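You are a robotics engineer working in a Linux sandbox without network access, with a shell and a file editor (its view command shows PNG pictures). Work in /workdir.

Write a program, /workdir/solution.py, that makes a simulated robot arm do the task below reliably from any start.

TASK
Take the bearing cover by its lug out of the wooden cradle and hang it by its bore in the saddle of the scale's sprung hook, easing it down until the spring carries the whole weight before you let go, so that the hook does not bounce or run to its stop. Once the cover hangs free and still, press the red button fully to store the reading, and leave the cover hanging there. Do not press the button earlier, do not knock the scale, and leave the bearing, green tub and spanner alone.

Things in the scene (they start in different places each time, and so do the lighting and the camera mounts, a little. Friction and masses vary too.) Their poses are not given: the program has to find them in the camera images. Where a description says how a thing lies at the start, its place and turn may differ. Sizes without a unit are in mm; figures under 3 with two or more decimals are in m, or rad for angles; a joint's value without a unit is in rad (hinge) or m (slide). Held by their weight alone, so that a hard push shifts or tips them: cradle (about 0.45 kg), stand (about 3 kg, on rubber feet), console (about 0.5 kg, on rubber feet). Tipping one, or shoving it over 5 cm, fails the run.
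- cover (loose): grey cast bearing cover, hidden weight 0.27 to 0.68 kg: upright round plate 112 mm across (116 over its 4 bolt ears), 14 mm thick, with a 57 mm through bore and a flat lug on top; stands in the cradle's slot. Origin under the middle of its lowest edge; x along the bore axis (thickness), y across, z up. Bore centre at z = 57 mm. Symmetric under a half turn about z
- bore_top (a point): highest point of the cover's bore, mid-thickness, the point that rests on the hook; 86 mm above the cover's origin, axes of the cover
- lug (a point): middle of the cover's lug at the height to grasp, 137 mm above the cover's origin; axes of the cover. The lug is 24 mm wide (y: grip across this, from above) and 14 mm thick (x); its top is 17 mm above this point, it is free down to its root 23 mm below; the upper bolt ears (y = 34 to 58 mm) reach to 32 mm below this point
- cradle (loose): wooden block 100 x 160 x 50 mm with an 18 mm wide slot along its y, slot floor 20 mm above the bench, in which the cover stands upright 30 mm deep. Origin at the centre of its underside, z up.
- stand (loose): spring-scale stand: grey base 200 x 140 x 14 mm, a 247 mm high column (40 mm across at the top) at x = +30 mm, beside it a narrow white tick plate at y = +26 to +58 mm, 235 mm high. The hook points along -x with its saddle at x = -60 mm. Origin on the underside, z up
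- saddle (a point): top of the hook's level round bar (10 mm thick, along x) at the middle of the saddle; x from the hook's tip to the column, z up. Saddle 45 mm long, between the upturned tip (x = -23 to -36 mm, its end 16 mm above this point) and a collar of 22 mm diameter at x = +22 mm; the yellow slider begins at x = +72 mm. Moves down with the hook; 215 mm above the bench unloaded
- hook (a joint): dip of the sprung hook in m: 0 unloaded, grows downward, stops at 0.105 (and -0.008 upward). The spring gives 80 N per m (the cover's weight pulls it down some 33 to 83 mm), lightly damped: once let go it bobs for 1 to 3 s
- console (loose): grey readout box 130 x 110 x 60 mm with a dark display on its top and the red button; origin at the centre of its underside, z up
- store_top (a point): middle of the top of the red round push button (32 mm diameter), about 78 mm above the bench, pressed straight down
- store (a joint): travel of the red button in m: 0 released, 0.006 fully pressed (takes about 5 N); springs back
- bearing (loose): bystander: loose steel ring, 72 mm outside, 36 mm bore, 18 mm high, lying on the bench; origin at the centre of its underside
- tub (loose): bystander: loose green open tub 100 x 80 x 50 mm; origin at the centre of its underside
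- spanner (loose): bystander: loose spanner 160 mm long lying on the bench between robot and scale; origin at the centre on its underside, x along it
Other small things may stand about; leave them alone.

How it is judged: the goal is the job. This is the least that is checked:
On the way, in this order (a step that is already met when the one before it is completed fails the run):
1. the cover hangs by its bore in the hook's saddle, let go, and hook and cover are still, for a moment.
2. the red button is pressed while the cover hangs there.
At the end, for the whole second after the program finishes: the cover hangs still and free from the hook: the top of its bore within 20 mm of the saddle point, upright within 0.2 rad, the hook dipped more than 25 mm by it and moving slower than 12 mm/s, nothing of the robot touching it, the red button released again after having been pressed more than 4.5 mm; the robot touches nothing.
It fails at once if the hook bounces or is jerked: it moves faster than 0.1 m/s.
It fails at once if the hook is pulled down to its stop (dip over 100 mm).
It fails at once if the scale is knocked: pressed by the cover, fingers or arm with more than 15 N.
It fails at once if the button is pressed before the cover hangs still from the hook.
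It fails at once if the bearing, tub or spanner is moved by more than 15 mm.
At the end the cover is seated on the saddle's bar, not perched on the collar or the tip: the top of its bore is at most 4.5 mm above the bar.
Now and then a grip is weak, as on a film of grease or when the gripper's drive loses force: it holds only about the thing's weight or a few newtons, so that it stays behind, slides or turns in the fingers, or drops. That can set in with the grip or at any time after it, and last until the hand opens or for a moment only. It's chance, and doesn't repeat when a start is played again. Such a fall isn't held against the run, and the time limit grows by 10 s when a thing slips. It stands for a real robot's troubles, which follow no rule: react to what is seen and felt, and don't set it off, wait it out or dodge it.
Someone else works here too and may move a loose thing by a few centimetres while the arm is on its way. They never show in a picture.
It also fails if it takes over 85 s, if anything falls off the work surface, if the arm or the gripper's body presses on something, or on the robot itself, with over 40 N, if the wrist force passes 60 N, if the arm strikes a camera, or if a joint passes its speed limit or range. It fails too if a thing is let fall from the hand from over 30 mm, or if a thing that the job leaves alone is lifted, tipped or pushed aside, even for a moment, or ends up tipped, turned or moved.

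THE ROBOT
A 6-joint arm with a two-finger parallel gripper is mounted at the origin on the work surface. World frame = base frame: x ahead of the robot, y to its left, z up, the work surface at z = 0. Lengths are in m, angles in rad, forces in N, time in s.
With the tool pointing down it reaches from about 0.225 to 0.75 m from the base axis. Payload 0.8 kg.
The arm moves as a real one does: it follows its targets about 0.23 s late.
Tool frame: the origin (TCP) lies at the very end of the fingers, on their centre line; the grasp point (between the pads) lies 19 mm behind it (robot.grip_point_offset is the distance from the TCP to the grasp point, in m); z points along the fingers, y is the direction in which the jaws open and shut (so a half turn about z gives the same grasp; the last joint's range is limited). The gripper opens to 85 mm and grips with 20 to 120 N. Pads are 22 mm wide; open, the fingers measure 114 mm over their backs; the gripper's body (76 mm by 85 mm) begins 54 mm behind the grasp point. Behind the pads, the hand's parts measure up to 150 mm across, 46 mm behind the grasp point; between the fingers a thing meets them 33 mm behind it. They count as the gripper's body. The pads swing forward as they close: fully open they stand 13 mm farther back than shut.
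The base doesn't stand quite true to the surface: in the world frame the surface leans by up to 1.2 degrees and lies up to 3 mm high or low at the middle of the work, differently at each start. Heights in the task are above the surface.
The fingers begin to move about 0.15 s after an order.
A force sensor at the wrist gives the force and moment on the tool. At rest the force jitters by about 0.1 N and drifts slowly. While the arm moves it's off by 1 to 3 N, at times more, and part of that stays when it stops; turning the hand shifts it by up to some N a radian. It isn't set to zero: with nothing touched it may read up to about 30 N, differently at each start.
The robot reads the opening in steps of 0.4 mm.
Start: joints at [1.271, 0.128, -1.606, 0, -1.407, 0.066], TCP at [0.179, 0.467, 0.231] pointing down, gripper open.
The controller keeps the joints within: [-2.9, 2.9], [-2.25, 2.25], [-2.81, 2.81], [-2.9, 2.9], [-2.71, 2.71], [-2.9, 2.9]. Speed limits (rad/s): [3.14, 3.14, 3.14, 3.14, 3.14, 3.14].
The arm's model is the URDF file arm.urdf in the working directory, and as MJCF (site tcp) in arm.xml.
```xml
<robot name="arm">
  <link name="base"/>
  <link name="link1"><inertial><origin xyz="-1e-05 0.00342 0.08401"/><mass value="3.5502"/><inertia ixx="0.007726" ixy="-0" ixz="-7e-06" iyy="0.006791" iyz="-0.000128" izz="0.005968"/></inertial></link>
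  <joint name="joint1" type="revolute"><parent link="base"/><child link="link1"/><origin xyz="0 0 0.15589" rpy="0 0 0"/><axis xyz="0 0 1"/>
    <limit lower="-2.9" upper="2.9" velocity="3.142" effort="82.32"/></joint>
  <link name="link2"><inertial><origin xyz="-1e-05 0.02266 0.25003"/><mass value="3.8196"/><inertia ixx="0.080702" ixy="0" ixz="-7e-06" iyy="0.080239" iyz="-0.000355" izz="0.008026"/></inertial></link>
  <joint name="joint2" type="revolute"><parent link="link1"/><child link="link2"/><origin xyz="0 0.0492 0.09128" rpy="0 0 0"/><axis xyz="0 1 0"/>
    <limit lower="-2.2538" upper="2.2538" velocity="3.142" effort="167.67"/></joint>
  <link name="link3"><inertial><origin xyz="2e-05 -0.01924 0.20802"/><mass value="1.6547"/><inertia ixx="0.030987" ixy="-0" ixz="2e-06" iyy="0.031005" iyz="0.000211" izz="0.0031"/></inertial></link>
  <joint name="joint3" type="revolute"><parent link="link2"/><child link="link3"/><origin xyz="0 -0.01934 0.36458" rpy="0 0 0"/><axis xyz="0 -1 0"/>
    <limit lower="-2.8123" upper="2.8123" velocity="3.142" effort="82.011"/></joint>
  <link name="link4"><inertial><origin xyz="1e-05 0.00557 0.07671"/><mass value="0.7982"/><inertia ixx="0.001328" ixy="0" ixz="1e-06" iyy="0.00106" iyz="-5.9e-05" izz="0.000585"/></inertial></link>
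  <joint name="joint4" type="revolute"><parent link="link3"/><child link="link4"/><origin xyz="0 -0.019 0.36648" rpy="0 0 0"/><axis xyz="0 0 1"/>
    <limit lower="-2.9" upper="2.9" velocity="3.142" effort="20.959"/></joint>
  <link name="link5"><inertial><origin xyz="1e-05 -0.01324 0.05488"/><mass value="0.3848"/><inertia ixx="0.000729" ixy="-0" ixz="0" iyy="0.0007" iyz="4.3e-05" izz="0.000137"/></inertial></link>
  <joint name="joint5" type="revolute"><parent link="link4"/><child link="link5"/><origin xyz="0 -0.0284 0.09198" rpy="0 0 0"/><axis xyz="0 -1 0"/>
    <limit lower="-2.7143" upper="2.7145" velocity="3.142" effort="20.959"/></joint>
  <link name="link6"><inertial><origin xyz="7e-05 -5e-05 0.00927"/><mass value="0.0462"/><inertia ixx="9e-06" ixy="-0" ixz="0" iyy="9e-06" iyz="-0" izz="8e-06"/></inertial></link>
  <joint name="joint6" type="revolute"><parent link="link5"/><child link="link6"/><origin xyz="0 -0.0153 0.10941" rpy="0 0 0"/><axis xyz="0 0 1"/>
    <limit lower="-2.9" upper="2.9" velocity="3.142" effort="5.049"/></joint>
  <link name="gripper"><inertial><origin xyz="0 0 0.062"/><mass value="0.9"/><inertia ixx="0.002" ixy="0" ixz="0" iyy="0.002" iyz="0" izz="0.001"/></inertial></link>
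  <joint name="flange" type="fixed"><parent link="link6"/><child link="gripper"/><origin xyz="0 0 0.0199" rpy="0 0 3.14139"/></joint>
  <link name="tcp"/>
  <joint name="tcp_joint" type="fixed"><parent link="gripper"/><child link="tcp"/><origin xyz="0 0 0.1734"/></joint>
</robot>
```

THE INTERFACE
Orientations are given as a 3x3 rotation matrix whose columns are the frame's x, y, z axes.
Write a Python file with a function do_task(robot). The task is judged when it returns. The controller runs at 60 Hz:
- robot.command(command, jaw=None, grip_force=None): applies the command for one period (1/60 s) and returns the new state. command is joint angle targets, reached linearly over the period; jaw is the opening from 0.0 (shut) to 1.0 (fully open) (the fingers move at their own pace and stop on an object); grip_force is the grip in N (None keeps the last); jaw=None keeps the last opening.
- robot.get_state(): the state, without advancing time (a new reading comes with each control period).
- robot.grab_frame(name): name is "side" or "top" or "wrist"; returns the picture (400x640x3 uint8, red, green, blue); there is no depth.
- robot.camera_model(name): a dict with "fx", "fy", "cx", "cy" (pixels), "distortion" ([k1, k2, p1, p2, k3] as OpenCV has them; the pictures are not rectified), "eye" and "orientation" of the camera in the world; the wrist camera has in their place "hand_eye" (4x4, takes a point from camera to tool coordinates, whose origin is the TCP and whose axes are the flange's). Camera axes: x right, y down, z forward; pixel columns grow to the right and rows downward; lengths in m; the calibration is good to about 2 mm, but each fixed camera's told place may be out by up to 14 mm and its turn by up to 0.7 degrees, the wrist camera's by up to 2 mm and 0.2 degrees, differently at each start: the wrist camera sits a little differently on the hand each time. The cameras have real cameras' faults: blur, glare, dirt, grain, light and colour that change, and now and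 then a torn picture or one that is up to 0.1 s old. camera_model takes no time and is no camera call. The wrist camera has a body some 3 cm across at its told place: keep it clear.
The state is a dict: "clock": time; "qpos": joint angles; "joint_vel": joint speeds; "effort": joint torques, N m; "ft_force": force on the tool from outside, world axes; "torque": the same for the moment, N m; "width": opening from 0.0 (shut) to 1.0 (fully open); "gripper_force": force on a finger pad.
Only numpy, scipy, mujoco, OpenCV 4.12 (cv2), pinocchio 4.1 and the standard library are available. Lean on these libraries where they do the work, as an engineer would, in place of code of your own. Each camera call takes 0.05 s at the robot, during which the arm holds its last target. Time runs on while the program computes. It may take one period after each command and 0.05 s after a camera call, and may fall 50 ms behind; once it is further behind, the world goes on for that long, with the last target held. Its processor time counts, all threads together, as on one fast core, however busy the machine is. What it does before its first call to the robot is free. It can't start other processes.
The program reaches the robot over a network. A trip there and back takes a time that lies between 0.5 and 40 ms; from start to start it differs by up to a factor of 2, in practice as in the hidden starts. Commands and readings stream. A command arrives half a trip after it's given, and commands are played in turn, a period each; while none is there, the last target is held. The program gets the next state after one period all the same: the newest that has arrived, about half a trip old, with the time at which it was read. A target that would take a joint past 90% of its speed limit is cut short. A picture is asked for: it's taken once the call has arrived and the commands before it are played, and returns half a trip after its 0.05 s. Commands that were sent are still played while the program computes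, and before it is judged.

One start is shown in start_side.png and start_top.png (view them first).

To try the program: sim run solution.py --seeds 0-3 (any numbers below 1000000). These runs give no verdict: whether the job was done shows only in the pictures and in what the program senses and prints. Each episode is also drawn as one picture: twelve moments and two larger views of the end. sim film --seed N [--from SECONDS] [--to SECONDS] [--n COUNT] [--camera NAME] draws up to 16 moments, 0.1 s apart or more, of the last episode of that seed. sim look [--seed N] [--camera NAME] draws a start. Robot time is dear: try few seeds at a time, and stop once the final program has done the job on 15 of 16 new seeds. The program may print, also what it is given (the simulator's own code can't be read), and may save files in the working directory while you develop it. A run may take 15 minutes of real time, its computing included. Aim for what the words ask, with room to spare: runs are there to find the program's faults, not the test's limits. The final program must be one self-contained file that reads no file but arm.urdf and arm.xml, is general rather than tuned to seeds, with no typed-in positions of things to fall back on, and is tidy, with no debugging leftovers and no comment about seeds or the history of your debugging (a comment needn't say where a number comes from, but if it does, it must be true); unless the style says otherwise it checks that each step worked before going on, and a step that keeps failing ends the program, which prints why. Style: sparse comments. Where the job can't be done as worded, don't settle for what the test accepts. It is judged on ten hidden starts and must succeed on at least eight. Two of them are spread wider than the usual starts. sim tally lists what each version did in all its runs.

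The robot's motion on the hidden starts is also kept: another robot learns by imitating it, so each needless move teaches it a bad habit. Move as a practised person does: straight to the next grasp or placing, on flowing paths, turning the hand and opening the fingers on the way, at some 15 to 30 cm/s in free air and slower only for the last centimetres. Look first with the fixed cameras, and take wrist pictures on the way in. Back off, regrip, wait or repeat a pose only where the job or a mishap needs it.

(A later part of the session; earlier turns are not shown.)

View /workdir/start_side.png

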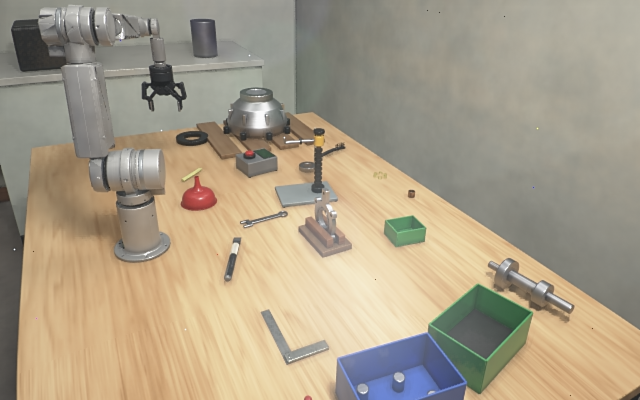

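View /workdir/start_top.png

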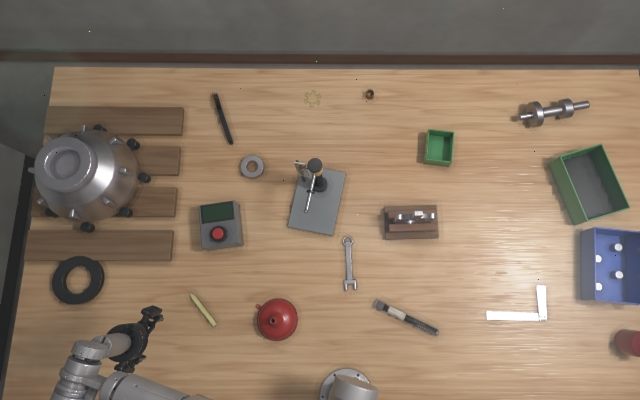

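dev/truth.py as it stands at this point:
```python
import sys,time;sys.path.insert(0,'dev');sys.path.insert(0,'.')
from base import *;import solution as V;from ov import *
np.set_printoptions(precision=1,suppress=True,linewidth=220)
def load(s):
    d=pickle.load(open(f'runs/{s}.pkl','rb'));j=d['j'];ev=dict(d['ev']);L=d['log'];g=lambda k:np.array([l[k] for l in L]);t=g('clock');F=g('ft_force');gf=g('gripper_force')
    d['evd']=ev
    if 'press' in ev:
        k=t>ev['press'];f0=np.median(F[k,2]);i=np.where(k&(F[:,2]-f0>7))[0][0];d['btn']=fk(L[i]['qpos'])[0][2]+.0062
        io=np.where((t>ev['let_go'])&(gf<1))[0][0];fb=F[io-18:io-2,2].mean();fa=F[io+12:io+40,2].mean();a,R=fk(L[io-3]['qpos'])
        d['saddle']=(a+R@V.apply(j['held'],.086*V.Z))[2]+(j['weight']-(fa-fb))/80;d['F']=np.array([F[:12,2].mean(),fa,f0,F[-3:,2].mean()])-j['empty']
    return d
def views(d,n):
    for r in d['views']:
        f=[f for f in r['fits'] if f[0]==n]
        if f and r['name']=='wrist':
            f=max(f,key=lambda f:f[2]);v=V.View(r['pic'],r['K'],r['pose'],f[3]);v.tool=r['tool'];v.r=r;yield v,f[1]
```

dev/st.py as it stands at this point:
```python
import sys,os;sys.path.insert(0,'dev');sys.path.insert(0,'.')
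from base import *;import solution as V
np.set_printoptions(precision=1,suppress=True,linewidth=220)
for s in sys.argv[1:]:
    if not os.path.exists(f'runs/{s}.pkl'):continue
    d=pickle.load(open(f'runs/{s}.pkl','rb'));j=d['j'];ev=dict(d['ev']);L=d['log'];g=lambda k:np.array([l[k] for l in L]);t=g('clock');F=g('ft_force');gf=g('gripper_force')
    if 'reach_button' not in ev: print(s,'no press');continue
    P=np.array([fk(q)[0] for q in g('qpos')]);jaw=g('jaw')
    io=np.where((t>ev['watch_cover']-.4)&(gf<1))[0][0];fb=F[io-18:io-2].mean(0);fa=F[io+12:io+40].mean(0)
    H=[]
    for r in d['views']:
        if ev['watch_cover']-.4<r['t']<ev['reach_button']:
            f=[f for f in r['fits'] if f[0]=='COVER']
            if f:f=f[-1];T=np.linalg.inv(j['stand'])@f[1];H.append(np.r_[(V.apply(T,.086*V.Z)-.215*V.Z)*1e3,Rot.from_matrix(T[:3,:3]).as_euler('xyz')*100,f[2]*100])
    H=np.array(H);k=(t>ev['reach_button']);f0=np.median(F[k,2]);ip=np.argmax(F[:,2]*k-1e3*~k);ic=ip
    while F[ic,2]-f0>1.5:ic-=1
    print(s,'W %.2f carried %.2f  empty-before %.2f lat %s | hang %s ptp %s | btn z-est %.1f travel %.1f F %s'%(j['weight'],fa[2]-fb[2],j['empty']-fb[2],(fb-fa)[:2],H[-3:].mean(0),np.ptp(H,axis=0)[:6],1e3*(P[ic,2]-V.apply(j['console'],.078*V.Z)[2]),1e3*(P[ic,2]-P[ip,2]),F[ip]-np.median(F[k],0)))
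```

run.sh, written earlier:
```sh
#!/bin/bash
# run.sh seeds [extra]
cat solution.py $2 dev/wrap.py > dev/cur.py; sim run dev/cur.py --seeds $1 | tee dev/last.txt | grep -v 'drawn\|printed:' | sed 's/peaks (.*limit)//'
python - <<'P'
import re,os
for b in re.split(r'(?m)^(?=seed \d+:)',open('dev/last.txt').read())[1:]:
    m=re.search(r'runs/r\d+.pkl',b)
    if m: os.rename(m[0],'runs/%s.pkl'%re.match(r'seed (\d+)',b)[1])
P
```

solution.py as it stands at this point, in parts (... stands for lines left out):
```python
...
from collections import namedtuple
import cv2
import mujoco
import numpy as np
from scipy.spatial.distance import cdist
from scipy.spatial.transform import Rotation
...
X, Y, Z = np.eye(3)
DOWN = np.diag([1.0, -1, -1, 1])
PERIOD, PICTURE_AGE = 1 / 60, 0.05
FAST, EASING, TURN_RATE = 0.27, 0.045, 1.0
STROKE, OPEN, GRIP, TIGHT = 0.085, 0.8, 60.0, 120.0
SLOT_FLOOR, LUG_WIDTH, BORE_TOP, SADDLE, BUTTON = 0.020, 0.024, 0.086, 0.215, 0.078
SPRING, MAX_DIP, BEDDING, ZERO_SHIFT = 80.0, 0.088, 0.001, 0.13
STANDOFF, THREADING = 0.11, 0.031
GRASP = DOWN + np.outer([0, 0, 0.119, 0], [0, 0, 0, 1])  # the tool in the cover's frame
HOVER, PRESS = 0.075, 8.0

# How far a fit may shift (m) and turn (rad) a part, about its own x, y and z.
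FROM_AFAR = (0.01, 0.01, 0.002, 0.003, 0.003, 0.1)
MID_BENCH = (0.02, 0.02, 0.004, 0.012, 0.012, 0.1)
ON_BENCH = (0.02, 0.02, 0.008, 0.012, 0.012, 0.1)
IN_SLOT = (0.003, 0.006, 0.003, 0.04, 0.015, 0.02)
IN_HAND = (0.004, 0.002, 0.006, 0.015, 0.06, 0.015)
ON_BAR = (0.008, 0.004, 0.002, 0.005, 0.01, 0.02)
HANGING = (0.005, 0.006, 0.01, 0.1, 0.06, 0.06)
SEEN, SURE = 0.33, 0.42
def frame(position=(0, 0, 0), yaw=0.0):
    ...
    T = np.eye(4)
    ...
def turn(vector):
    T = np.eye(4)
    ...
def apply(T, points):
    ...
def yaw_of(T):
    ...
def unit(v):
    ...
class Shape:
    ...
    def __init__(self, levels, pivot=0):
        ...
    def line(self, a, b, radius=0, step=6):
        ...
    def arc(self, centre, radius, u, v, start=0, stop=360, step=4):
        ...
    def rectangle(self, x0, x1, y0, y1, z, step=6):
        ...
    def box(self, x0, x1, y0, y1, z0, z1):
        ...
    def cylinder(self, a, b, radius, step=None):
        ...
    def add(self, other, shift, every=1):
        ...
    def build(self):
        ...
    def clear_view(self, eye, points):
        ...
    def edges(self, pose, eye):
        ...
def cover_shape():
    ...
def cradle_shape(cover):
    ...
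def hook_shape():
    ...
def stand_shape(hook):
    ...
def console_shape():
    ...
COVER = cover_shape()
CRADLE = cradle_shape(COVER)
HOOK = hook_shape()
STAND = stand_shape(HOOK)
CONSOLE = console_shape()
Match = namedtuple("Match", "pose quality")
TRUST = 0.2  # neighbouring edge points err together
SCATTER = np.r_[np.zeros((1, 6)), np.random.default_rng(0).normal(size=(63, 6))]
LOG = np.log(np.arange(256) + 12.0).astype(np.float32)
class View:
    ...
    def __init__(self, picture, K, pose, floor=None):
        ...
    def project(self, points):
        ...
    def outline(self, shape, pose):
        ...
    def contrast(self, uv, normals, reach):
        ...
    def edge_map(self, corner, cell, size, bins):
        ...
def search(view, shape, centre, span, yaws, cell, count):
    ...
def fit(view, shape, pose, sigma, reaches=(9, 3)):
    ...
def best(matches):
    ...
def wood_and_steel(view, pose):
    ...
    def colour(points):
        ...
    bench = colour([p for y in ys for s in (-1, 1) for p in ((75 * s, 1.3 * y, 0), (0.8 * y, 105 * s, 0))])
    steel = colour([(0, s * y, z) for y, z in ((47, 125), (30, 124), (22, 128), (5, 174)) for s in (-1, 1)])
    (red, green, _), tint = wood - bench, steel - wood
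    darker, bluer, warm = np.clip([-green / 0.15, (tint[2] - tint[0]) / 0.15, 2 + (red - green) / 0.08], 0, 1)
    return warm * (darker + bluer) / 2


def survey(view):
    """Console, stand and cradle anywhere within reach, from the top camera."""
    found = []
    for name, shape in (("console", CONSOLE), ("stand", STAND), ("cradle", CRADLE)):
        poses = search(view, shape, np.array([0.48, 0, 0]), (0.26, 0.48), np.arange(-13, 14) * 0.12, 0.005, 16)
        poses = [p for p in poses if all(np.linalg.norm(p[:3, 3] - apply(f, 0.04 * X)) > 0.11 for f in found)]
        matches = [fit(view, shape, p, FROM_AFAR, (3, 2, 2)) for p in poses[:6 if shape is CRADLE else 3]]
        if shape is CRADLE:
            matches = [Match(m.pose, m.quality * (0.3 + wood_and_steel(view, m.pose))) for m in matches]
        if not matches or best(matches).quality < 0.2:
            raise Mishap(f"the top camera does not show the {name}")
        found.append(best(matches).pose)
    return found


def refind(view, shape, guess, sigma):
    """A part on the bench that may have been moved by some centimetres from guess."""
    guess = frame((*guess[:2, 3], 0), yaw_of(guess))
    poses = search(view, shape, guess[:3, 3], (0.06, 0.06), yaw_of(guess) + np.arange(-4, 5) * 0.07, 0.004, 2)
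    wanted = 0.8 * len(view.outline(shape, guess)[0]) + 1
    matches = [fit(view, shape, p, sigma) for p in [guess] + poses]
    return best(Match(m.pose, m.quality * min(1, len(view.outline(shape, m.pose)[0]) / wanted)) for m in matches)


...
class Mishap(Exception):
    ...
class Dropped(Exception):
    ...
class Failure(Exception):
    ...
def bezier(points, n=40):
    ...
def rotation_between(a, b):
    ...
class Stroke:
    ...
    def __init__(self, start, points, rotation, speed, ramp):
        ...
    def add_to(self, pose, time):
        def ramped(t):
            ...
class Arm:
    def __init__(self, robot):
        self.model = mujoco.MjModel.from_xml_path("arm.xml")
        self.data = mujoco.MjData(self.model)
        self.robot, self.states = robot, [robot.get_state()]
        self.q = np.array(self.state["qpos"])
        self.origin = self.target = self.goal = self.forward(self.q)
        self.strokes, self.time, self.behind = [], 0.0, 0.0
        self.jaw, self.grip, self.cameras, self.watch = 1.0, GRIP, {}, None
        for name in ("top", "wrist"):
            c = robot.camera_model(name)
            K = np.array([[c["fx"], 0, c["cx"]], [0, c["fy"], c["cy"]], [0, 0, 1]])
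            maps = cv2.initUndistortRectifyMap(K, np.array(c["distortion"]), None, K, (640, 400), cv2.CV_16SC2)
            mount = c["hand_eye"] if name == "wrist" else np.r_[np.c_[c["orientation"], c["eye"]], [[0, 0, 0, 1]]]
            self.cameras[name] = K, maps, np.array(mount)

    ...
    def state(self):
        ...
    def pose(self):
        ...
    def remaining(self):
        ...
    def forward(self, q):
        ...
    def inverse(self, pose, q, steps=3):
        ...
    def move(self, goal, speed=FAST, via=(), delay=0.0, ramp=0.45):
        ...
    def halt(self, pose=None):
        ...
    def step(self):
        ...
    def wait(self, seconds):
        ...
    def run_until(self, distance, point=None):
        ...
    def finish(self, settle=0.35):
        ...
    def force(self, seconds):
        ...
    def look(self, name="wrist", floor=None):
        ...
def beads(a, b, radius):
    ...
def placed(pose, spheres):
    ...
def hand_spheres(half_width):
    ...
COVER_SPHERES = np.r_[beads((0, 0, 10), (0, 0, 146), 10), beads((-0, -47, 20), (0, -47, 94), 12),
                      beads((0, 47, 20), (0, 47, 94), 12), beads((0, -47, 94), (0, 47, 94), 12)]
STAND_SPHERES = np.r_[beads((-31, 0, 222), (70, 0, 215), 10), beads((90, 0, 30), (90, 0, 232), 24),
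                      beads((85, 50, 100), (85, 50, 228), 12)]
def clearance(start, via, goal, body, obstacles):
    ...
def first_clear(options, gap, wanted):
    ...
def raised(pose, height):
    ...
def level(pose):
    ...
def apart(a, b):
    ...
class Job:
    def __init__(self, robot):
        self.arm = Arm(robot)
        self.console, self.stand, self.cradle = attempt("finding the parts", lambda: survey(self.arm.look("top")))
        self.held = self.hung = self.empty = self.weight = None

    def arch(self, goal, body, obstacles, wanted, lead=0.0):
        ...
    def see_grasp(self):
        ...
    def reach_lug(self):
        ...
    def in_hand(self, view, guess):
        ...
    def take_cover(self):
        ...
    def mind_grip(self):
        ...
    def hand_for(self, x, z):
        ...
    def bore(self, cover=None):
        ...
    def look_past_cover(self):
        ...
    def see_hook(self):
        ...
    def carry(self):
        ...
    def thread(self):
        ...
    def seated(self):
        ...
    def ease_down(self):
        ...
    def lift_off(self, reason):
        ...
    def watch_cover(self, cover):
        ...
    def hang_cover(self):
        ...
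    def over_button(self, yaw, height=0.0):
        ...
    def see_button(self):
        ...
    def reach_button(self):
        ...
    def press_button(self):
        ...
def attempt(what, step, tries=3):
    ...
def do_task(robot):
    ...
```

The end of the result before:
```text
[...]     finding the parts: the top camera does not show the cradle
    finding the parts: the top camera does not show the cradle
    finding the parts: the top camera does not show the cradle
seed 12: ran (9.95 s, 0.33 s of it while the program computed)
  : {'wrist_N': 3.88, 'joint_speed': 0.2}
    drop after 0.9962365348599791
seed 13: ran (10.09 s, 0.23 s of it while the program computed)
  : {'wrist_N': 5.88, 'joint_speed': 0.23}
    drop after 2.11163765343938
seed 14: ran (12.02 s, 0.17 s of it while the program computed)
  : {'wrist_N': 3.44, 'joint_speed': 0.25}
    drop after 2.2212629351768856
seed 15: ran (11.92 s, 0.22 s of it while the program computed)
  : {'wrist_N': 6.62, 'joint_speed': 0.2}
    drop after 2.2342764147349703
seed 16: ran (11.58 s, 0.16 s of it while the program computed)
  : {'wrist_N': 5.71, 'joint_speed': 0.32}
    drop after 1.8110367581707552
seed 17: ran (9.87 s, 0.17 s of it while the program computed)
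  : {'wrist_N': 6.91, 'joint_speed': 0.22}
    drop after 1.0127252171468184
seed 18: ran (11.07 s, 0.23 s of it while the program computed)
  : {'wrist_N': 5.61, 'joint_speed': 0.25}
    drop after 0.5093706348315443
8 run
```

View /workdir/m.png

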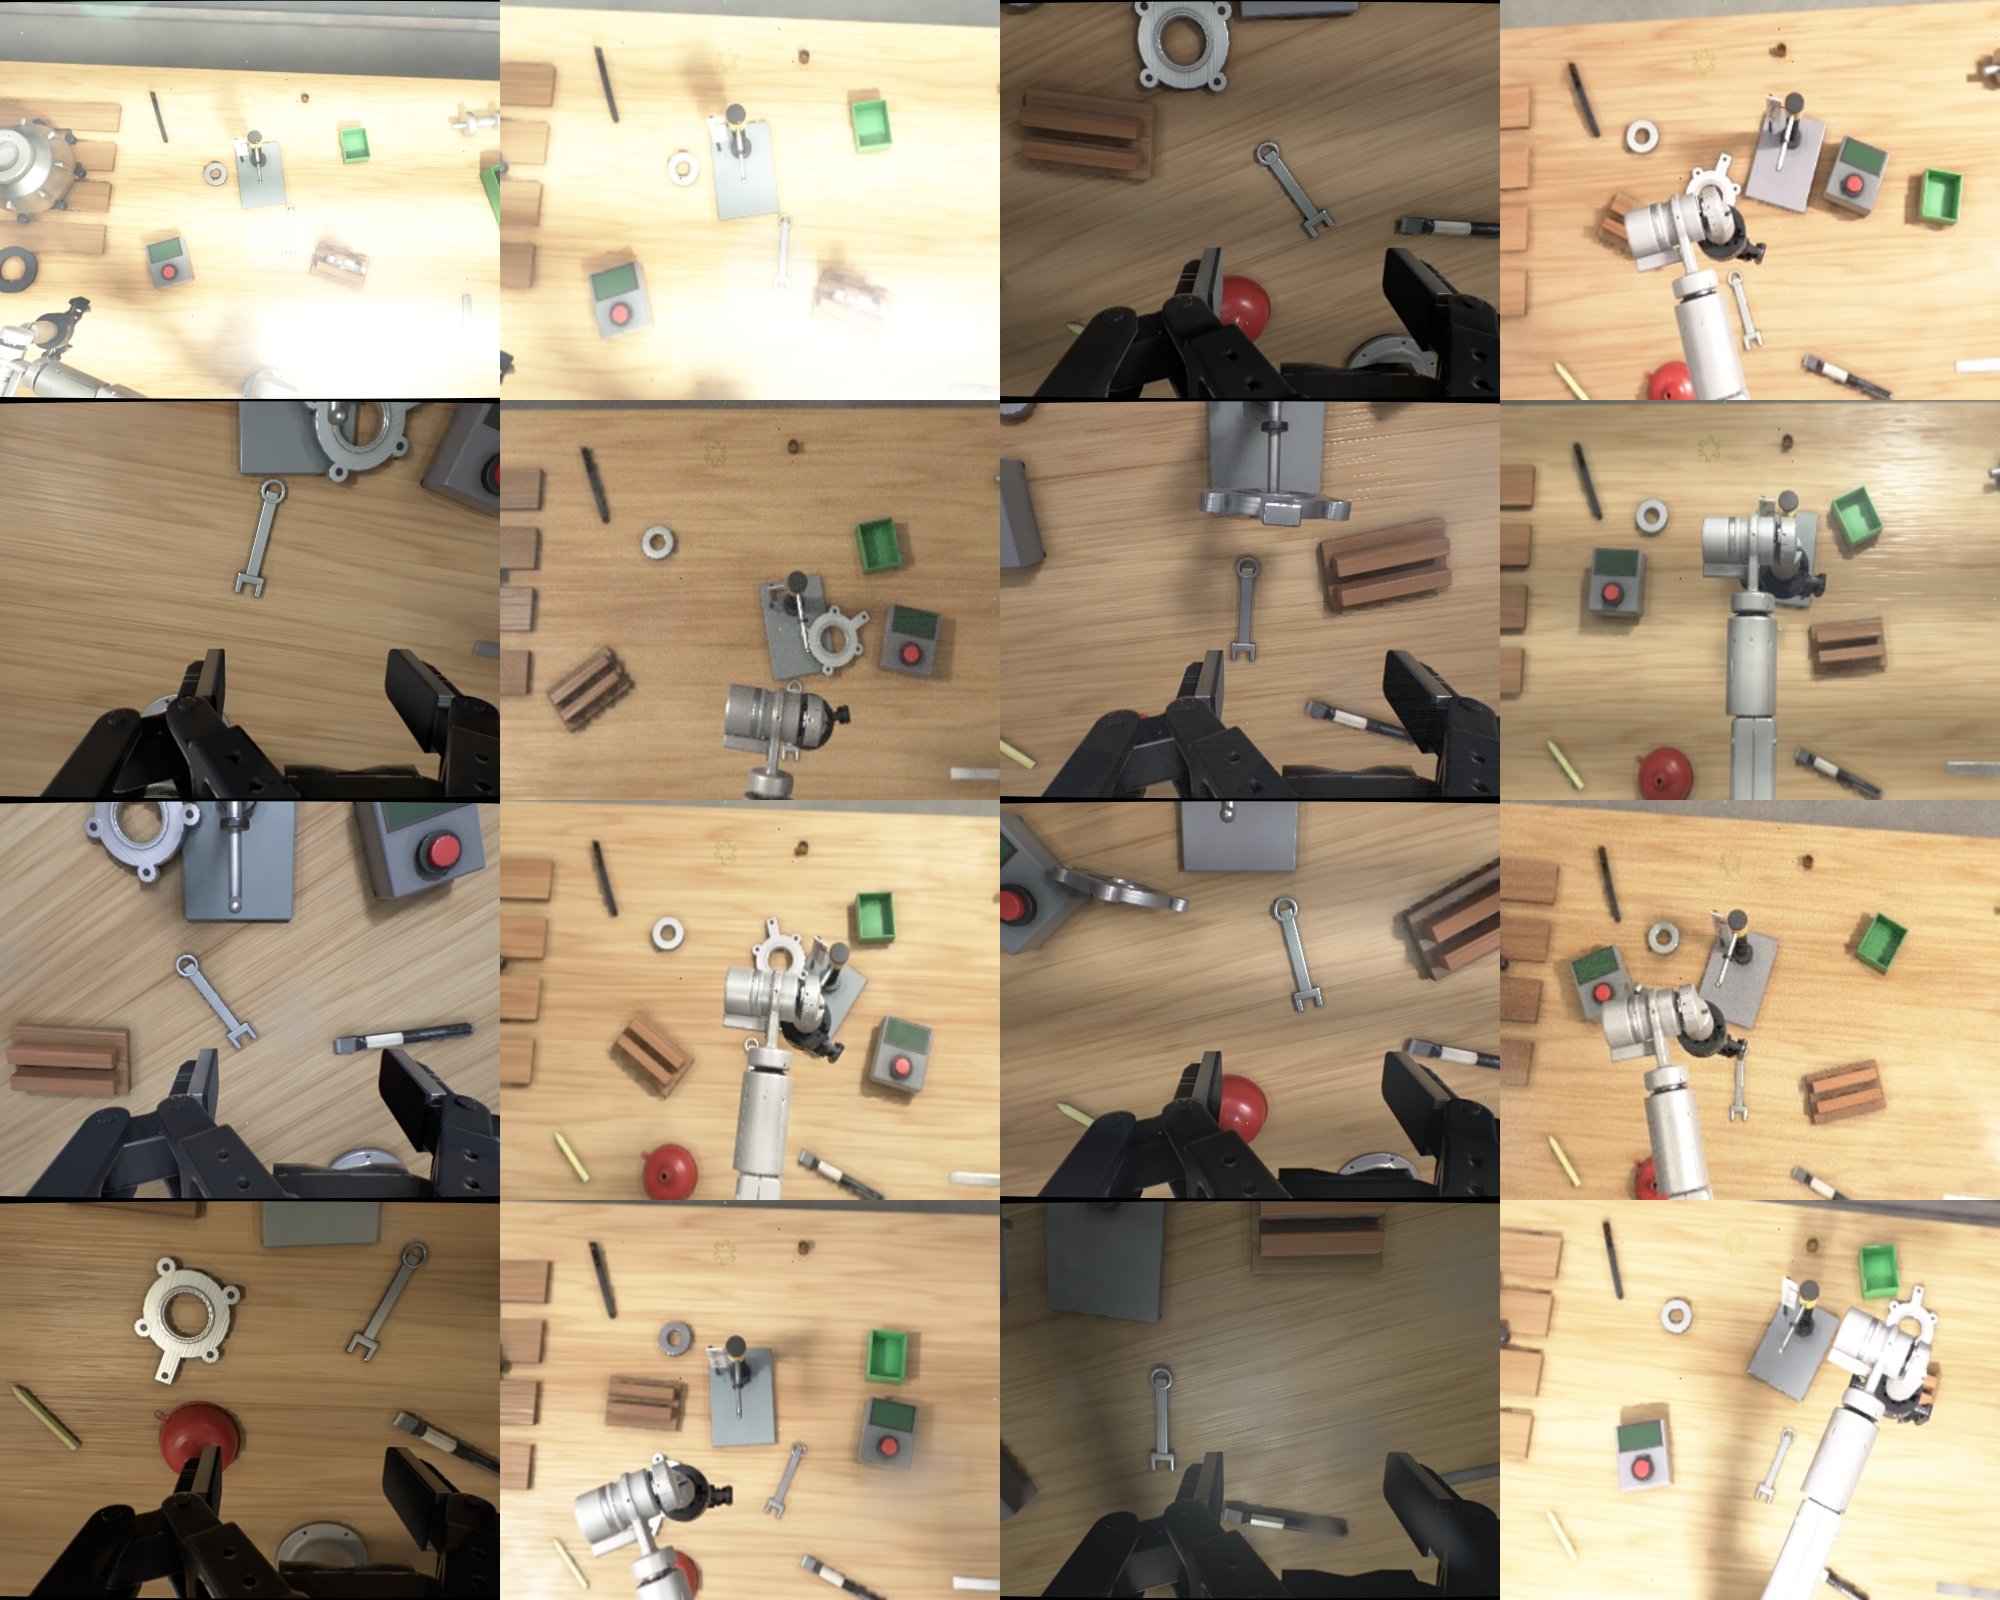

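```bash
cd /workdir; cat > dev/t5.py <<'E'
from truth import *
np.set_printoptions(precision=2)
for s in range(20):
    d=pickle.load(open(f'data/s{s}.pkl','rb'));v=mkview(V,d['img']['top'],d['cam']['top']);w=mkview(V,d['img']['side'],d['cam']['side']);found=[];o=''
    for shape in (V.CONSOLE,V.STAND,V.CRADLE):
        poses = V.search(v, shape, np.array([0.48, 0, 0]), (0.26, 0.48), np.arange(-13, 14) * 0.12, 0.005, 20)
        poses = [p for p in poses if all(np.linalg.norm(p[:3, 3] - V.apply(f, 0.04 * V.X)) > 0.11 for f in found)][:8]
        ms=[V.fit(v,shape,p,V.FROM_AFAR,(4,2)) for p in poses];c=[V.wood_and_steel(v,m.pose) if shape is V.CRADLE else .7 for m in ms]
        sd=[V.fit(w,shape,m.pose,(.02,.02,.01,.003,.003,.05),(10,3)).quality for m in ms]
        sc=np.array([m.quality*(.3+k) for m,k in zip(ms,c)]);b=sc.argmax();found.append(ms[b].pose)
        far=[i for i in range(len(ms)) if V.apart(ms[i].pose,ms[b].pose)>.05];k=max(far,key=lambda i:sc[i]) if far else b
        o+=' | #%d %s q%.2f c%.2f side %.2f vs q%.2f c%.2f side<%.2f'%(b,ms[b].pose[:2,3],ms[b].quality,c[b],sd[b],ms[k].quality,c[k],max([sd[i] for i in far]+[0]))
    print(s,o)
E
python dev/t5.py
```

```text
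0  | #0 [0.35 0.34] q0.57 c0.70 side 0.51 vs q0.34 c0.70 side<0.45 | #0 [0.45 0.03] q0.58 c0.70 side 0.40 vs q0.32 c0.70 side<0.36 | #0 [ 0.53 -0.22] q0.68 c1.00 side 0.41 vs q0.33 c0.00 side<0.32
1  | #0 [ 0.56 -0.3 ] q0.63 c0.70 side 0.65 vs q0.36 c0.70 side<0.49 | #0 [0.58 0.1 ] q0.43 c0.70 side 0.57 vs q0.36 c0.70 side<0.36 | #1 [0.44 0.28] q0.45 c1.00 side 0.59 vs q0.40 c0.75 side<0.27
2  | #0 [0.49 0.3 ] q0.64 c0.70 side 0.58 vs q0.37 c0.70 side<0.41 | #0 [0.63 0.05] q0.60 c0.70 side 0.66 vs q0.39 c0.70 side<0.41 | #0 [ 0.39 -0.25] q0.55 c1.00 side 0.60 vs q0.35 c0.50 side<0.28
3  | #0 [ 0.56 -0.24] q0.67 c0.70 side 0.62 vs q0.42 c0.70 side<0.47 | #0 [0.58 0.01] q0.64 c0.70 side 0.70 vs q0.36 c0.70 side<0.40 | #0 [0.57 0.29] q0.59 c1.00 side 0.66 vs q0.28 c0.50 side<0.29
4  | #0 [0.44 0.21] q0.61 c0.70 side 0.69 vs q0.39 c0.70 side<0.48 | #0 [ 0.59 -0.  ] q0.56 c0.70 side 0.64 vs q0.34 c0.70 side<0.40 | #0 [ 0.38 -0.31] q0.56 c1.00 side 0.65 vs q0.27 c0.00 side<0.26
5  | #0 [ 0.45 -0.33] q0.60 c0.70 side 0.64 vs q0.37 c0.70 side<0.41 | #0 [ 0.62 -0.04] q0.59 c0.70 side 0.65 vs q0.38 c0.70 side<0.43 | #0 [0.62 0.26] q0.46 c1.00 side 0.63 vs q0.23 c0.92 side<0.32
6  | #0 [ 0.38 -0.22] q0.56 c0.70 side 0.68 vs q0.42 c0.70 side<0.46 | #0 [0.52 0.1 ] q0.65 c0.70 side 0.62 vs q0.36 c0.70 side<0.34 | #0 [0.5  0.36] q0.61 c1.00 side 0.55 vs q0.28 c0.00 side<0.29
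7  | #0 [0.35 0.36] q0.63 c0.70 side 0.65 vs q0.38 c0.70 side<0.44 | #0 [0.49 0.07] q0.63 c0.70 side 0.62 vs q0.37 c0.70 side<0.41 | #0 [ 0.52 -0.32] q0.47 c1.00 side 0.52 vs q0.43 c0.50 side<0.21
8  | #0 [0.56 0.33] q0.65 c0.70 side 0.45 vs q0.35 c0.70 side<0.44 | #0 [0.5  0.17] q0.56 c0.70 side 0.63 vs q0.33 c0.70 side<0.37 | #0 [ 0.59 -0.3 ] q0.48 c1.00 side 0.33 vs q0.32 c0.58 side<0.24
9  | #0 [ 0.49 -0.22] q0.63 c0.70 side 0.68 vs q0.40 c0.70 side<0.44 | #0 [ 0.52 -0.03] q0.67 c0.70 side 0.62 vs q0.29 c0.70 side<0.31 | #0 [0.47 0.34] q0.52 c1.00 side 0.49 vs q0.29 c0.50 side<0.23
10  | #0 [ 0.4  -0.32] q0.60 c0.70 side 0.68 vs q0.38 c0.70 side<0.47 | #0 [0.65 0.11] q0.60 c0.70 side 0.62 vs q0.33 c0.70 side<0.32 | #0 [0.47 0.16] q0.71 c1.00 side 0.55 vs q0.40 c0.50 side<0.30
11  | #0 [0.31 0.3 ] q0.56 c0.70 side 0.69 vs q0.37 c0.70 side<0.45 | #0 [0.58 0.05] q0.46 c0.70 side 0.65 vs q0.33 c0.70 side<0.31 | #3 [ 0.36 -0.19] q0.25 c1.00 side 0.47 vs q0.20 c0.58 side<0.24
12  | #0 [ 0.59 -0.2 ] q0.69 c0.70 side 0.69 vs q0.35 c0.70 side<0.42 | #0 [ 0.61 -0.04] q0.65 c0.70 side 0.63 vs q0.40 c0.70 side<0.34 | #3 [0.53 0.28] q0.40 c1.00 side 0.54 vs q0.28 c1.00 side<0.31
13  | #0 [ 0.46 -0.31] q0.63 c0.70 side 0.65 vs q0.38 c0.70 side<0.34 | #0 [ 0.48 -0.08] q0.69 c0.70 side 0.69 vs q0.33 c0.70 side<0.37 | #0 [0.4 0.4] q0.53 c1.00 side 0.62 vs q0.38 c0.57 side<0.47
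14  | #0 [0.56 0.33] q0.66 c0.70 side 0.76 vs q0.34 c0.70 side<0.47 | #0 [ 0.6  -0.04] q0.56 c0.70 side 0.60 vs q0.34 c0.70 side<0.40 | #0 [ 0.46 -0.19] q0.54 c1.00 side 0.64 vs q0.29 c0.60 side<0.31
15  | #0 [0.56 0.35] q0.62 c0.70 side 0.75 vs q0.41 c0.70 side<0.44 | #0 [0.59 0.08] q0.65 c0.70 side 0.65 vs q0.34 c0.70 side<0.41 | #0 [ 0.41 -0.2 ] q0.58 c1.00 side 0.63 vs q0.22 c0.52 side<0.27
16  | #0 [ 0.43 -0.28] q0.62 c0.70 side 0.71 vs q0.40 c0.70 side<0.32 | #0 [ 0.53 -0.09] q0.65 c0.70 side 0.62 vs q0.37 c0.70 side<0.26 | #0 [0.44 0.26] q0.55 c1.00 side 0.49 vs q0.35 c0.00 side<0.24
17  | #0 [ 0.46 -0.25] q0.61 c0.70 side 0.70 vs q0.44 c0.70 side<0.56 | #0 [0.52 0.07] q0.59 c0.70 side 0.72 vs q0.34 c0.70 side<0.48 | #0 [0.54 0.29] q0.50 c1.00 side 0.59 vs q0.30 c0.51 side<0.42
18  | #0 [0.46 0.32] q0.63 c0.70 side 0.74 vs q0.33 c0.70 side<0.36 | #0 [0.56 0.1 ] q0.62 c0.70 side 0.73 vs q0.33 c0.70 side<0.32 | #0 [ 0.56 -0.22] q0.44 c1.00 side 0.64 vs q0.27 c0.59 side<0.22
19  | #0 [0.38 0.25] q0.60 c0.70 side 0.65 vs q0.35 c0.70 side<0.31 | #0 [ 0.63 -0.03] q0.53 c0.70 side 0.64 vs q0.33 c0.70 side<0.44 | #0 [ 0.62 -0.29] q0.49 c1.00 side 0.48 vs q0.29 c0.64 side<0.34
```

```bash
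cd /workdir; python - <<'E'
s=open('solution.py').read()
a=s.index('def survey');b=s.index('def refind')
s=s[:a]+'''def find(top, side, shape, taken):
    """A part anywhere within reach, away from those already found; both fixed cameras have a say."""
    matches = []
    for view, reach in ((top, 4), (side, 10)):
        poses = search(view, shape, np.array([0.48, 0, 0]), (0.26, 0.48), np.arange(-13, 14) * 0.12, 0.005, 20)
        poses = [p for p in poses if all(apart(p, t @ frame(0.04 * X)) > 0.11 for t in taken)]
        for pose in poses[:7]:
            pose, quality = fit(top, shape, pose, FROM_AFAR, (reach, 2))
            if shape is CRADLE:
                quality *= 0.3 + 0.8 * wood_and_steel(top, pose)
            matches.append(Match(pose, quality + fit(side, shape, pose, FROM_SIDE, (10, 3)).quality))
            if matches[-1].quality > 1.05:
                return pose
        if matches and best(matches).quality > 0.9:
            break
    if not matches or best(matches).quality < 0.55:
        raise Mishap("the fixed cameras do not show console, stand and cradle")
    return best(matches).pose


'''+s[b:]
s=s.replace('MID_BENCH = ','FROM_SIDE = (0.02, 0.02, 0.01, 0.003, 0.003, 0.05)\nMID_BENCH = ',1).replace('for name in ("top", "wrist")','for name in ("top", "side", "wrist")')
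s=s.replace('''attempt("finding the parts", lambda: survey(self.arm.look("top")))''','''attempt("finding the parts", self.survey)''').replace('''    def arch(''','''    def survey(self):
        top, side, found = self.arm.look("top"), self.arm.look("side"), []
        for shape in (CONSOLE, STAND, CRADLE):
            found.append(find(top, side, shape, found))
        return found

    def arch(''')
open('solution.py','w').write(s)
E
cat > dev/t6.py <<'E'
from truth import *
np.set_printoptions(precision=2)
for s in range(20):
    d=pickle.load(open(f'data/s{s}.pkl','rb'));v=mkview(V,d['img']['top'],d['cam']['top']);w=mkview(V,d['img']['side'],d['cam']['side']);f=[];t=time.process_time()
    for shape in (V.CONSOLE,V.STAND,V.CRADLE):f.append(V.find(v,w,shape,f))
    print(s,[np.r_[p[:2,3],V.yaw_of(p)] for p in f],'%.2f'%(time.process_time()-t))
E
OPENBLAS_NUM_THREADS=1 python dev/t6.py | sed 's/array//g'; dev/run.sh 11-22 | grep -v 'runs/'; python dev/st.py $(seq 11 22)
```

```text
0 [([0.35, 0.34, 0.36]), ([ 0.45,  0.03, -0.26]), ([ 0.53, -0.22,  0.8 ])] 0.21
1 [([ 0.56, -0.3 ,  0.05]), ([ 0.58,  0.1 , -0.1 ]), ([ 0.44,  0.28, -0.13])] 0.27
2 [([ 0.49,  0.3 , -0.48]), ([0.63, 0.05, 0.05]), ([ 0.39, -0.25, -0.12])] 0.16
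3 [([ 0.56, -0.24, -0.14]), ([0.58, 0.01, 0.59]), ([ 0.57,  0.29, -0.42])] 0.21
4 [([ 0.44,  0.21, -0.34]), ([ 0.59, -0.  , -0.61]), ([ 0.38, -0.31, -0.08])] 0.16
5 [([ 0.45, -0.33, -0.21]), ([ 0.62, -0.04,  0.14]), ([ 0.62,  0.26, -0.31])] 0.17
6 [([ 0.38, -0.22,  0.09]), ([ 0.52,  0.1 , -0.2 ]), ([ 0.5 ,  0.36, -0.13])] 0.16
7 [([0.35, 0.36, 0.22]), ([0.49, 0.07, 0.53]), ([ 0.52, -0.32, -0.4 ])] 0.20
8 [([0.56, 0.33, 0.24]), ([ 0.5 ,  0.17, -0.2 ]), ([ 0.59, -0.3 , -0.2 ])] 0.27
9 [([ 0.49, -0.22, -0.16]), ([ 0.52, -0.03, -0.27]), ([0.47, 0.34, 0.61])] 0.15
10 [([ 0.4 , -0.32,  0.28]), ([ 0.65,  0.11, -0.26]), ([ 0.47,  0.16, -0.69])] 0.15
11 [([0.31, 0.3 , 0.33]), ([0.58, 0.05, 0.18]), ([ 0.36, -0.19, -0.26])] 0.30
12 [([ 0.59, -0.2 , -0.44]), ([ 0.61, -0.04, -0.33]), ([ 0.53,  0.28, -0.54])] 0.19
13 [([ 0.46, -0.31, -0.22]), ([ 0.48, -0.08,  0.16]), ([0.4 , 0.4 , 0.62])] 0.14
14 [([ 0.56,  0.33, -0.04]), ([ 0.6 , -0.04, -0.09]), ([ 0.46, -0.19,  0.11])] 0.14
15 [([0.56, 0.35, 0.46]), ([ 0.59,  0.08, -0.23]), ([ 0.41, -0.2 ,  0.3 ])] 0.15
16 [([ 0.43, -0.28, -0.23]), ([ 0.53, -0.09, -0.57]), ([ 0.44,  0.26, -0.61])] 0.15
17 [([ 0.46, -0.25, -0.17]), ([0.52, 0.07, 0.09]), ([ 0.54,  0.29, -0.07])] 0.16
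18 [([0.46, 0.32, 0.08]), ([0.56, 0.1 , 0.4 ]), ([ 0.56, -0.22, -0.13])] 0.15
19 [([0.38, 0.25, 0.26]), ([ 0.63, -0.03, -0.4 ]), ([ 0.62, -0.29, -0.23])] 0.20
seed 11: ran (19.39 s, 0.23 s of it while the program computed)
  : {'wrist_N': 16.14, 'joint_speed': 0.28}
    trim 0.29 0.03 [ 0.0001 -0.0002 -0.039 ]
    The cover hangs from the hook and the reading is stored.
seed 12: ran (17.7 s, 0.24 s of it while the program computed)
  : {'wrist_N': 11.32, 'joint_speed': 0.21}
    trim -0.04 -0.04 [-0.     -0.0001 -0.0348]
    The cover hangs from the hook and the reading is stored.
seed 13: ran (17.62 s, 0.23 s of it while the program computed)
  : {'wrist_N': 13.84, 'joint_speed': 0.23}
    trim -0.22 0.01 [ 0.0001 -0.     -0.0346]
    The cover hangs from the hook and the reading is stored.
seed 14: ran (18.76 s, 0.23 s of it while the program computed)
  : {'wrist_N': 11.72, 'joint_speed': 0.25}
    trim -0.26 -0.00 [ 0.0001 -0.     -0.0343]
    The cover hangs from the hook and the reading is stored.
seed 15: ran (20.21 s, 0.34 s of it while the program computed)
  : {'wrist_N': 15.27, 'joint_speed': 0.2}
    trim 0.52 0.04 [ 0.0001  0.0003 -0.067 ]
    trim -0.04 -0.38 [ 0.0001  0.0002 -0.0723]
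    The cover hangs from the hook and the reading is stored.
seed 16: ran (23.13 s, 0.18 s of it while the program computed)
  : {'wrist_N': 8.07, 'joint_speed': 0.33}; upsets: ['stand was moved 20 mm at 9.7 s']
    lowering the cover: the cover is not in the middle of the saddle
    lowering the cover: the cover is not in the middle of the saddle
    lowering the cover: the cover is not in the middle of the saddle
    Stopped: lowering the cover failed 3 times
seed 17: ran (19.4 s, 0.14 s of it while the program computed)
  : {'wrist_N': 13.01, 'joint_speed': 0.22}
    trim -0.25 0.03 [ 0.0002  0.     -0.0778]
    The cover hangs from the hook and the reading is stored.
seed 18: ran (24.1 s, 0.66 s of it while the program computed)
  : {'wrist_N': 5.61, 'joint_speed': 0.25}; upsets: ['stand was moved 35 mm at 12.4 s']
    lowering the cover: the cover is not in the middle of the saddle
    lowering the cover: the cover is not in the middle of the saddle
    lowering the cover: the cover is not in the middle of the saddle
    Stopped: lowering the cover failed 3 times
seed 19: ran (19.29 s, 0.21 s of it while the program computed)
  : {'wrist_N': 13.88, 'joint_speed': 0.22}
    trim 0.08 0.03 [ 0.0003  0.     -0.0649]
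    The cover hangs from the hook and the reading is stored.
seed 20: ran (19.96 s, 0.17 s of it while the program computed)
  : {'wrist_N': 11.65, 'joint_speed': 0.41}; upsets: ['stand was moved 26 mm at 4.4 s']
    trim -0.14 -0.00 [ 0.0004  0.0001 -0.0451]
    The cover hangs from the hook and the reading is stored.
seed 21: ran (17.65 s, 0.23 s of it while the program computed)
  : {'wrist_N': 11.67, 'joint_speed': 0.19}
    trim 0.13 -0.00 [ 0.      0.0001 -0.0353]
    The cover hangs from the hook and the reading is stored.
seed 22: ran (18.85 s, 0.15 s of it while the program computed)
  : {'wrist_N': 17.04, 'joint_speed': 0.34}
    trim 0.01 0.00 [-0.      0.     -0.0593]
    The cover hangs from the hook and the reading is stored.
12 run
11 W 3.23 carried 0.33  empty-before 0.21 lat [ 0.1 -0.3] | hang [  0.4  -0.4 -44.3   1.   -4.4   0.8  52.4] ptp [0.5 0.3 6.2 2.5 3.5 1.3] | btn z-est -1.1 travel 5.6 F [-4.  -2.5 15.3]
12 W 2.83 carried 0.07  empty-before -0.12 lat [1.1 0.9] | hang [  0.    0.1 -36.2   1.5  -3.5  -0.7  57. ] ptp [0.4 0.3 2.5 3.2 3.6 0.5] | btn z-est -2.9 travel 5.9 F [-3.5  1.  10.5]
13 W 2.86 carried -0.25  empty-before -0.28 lat [-0.6  0.3] | hang [  0.5   0.  -33.9   2.9  -3.4  -0.7  55.2] ptp [0.1 0.1 1.7 3.  1.2 0.5] | btn z-est -1.1 travel 5.2 F [-3.3  3.4 12.8]
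14 W 2.82 carried -0.31  empty-before -0.32 lat [0.7 0.3] | hang [ -0.3   0.  -33.7   0.9  -0.8   0.1  51. ] ptp [0.3 0.3 2.1 3.8 0.4 0.2] | btn z-est -1.7 travel 5.9 F [-3.7 -2.1 10.8]
15 W 5.49 carried 0.35  empty-before -0.09 lat [0.4 1.7] | hang [ -0.4  -0.1 -78.9   2.3   0.4  -0.2  50.7] ptp [0.6 0.2 6.8 4.8 1.2 0.3] | btn z-est -3.0 travel 5.6 F [-3.2  4.3 14.2]
16 no press
17 W 6.33 carried -0.09  empty-before -0.27 lat [0.6 0.8] | hang [  0.6   0.  -76.6   3.   -4.   -0.7  56.5] ptp [0.5 0.1 2.9 4.2 3.6 0.7] | btn z-est -0.8 travel 5.9 F [-2.9  3.4 12.2]
18 no press
19 W 5.30 carried -0.04  empty-before 0.11 lat [ 1.2 -0.1] | hang [  0.5   0.1 -67.3   0.   -4.8  -0.2  47.7] ptp [0.6 0.5 5.1 2.6 2.3 1.5] | btn z-est -1.4 travel 6.0 F [-4.2 -1.5 13.3]
20 W 3.68 carried -0.19  empty-before -0.13 lat [1.3 0.6] | hang [  0.7   0.3 -43.    2.1  -4.1  -0.4  52.4] ptp [0.4 0.2 2.2 3.1 3.1 0.9] | btn z-est -2.7 travel 5.9 F [-3.5 -2.  10.9]
21 W 2.90 carried 0.08  empty-before 0.06 lat [-0.1  1. ] | hang [  0.    0.4 -37.2   0.7  -0.3  -0.4  54.6] ptp [0.1 0.2 3.3 1.3 0.6 0.5] | btn z-est -1.2 travel 5.5 F [-3.3  2.3 10.6]
22 W 4.83 carried 0.50  empty-before 0.06 lat [-0.7  0.3] | hang [ -0.3  -0.1 -65.3   0.7   0.3  -0.2  53.8] ptp [0.9 0.3 9.8 2.4 3.4 1. ] | btn z-est -0.7 travel 5.7 F [-4.7 -1.1 16.1]
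```

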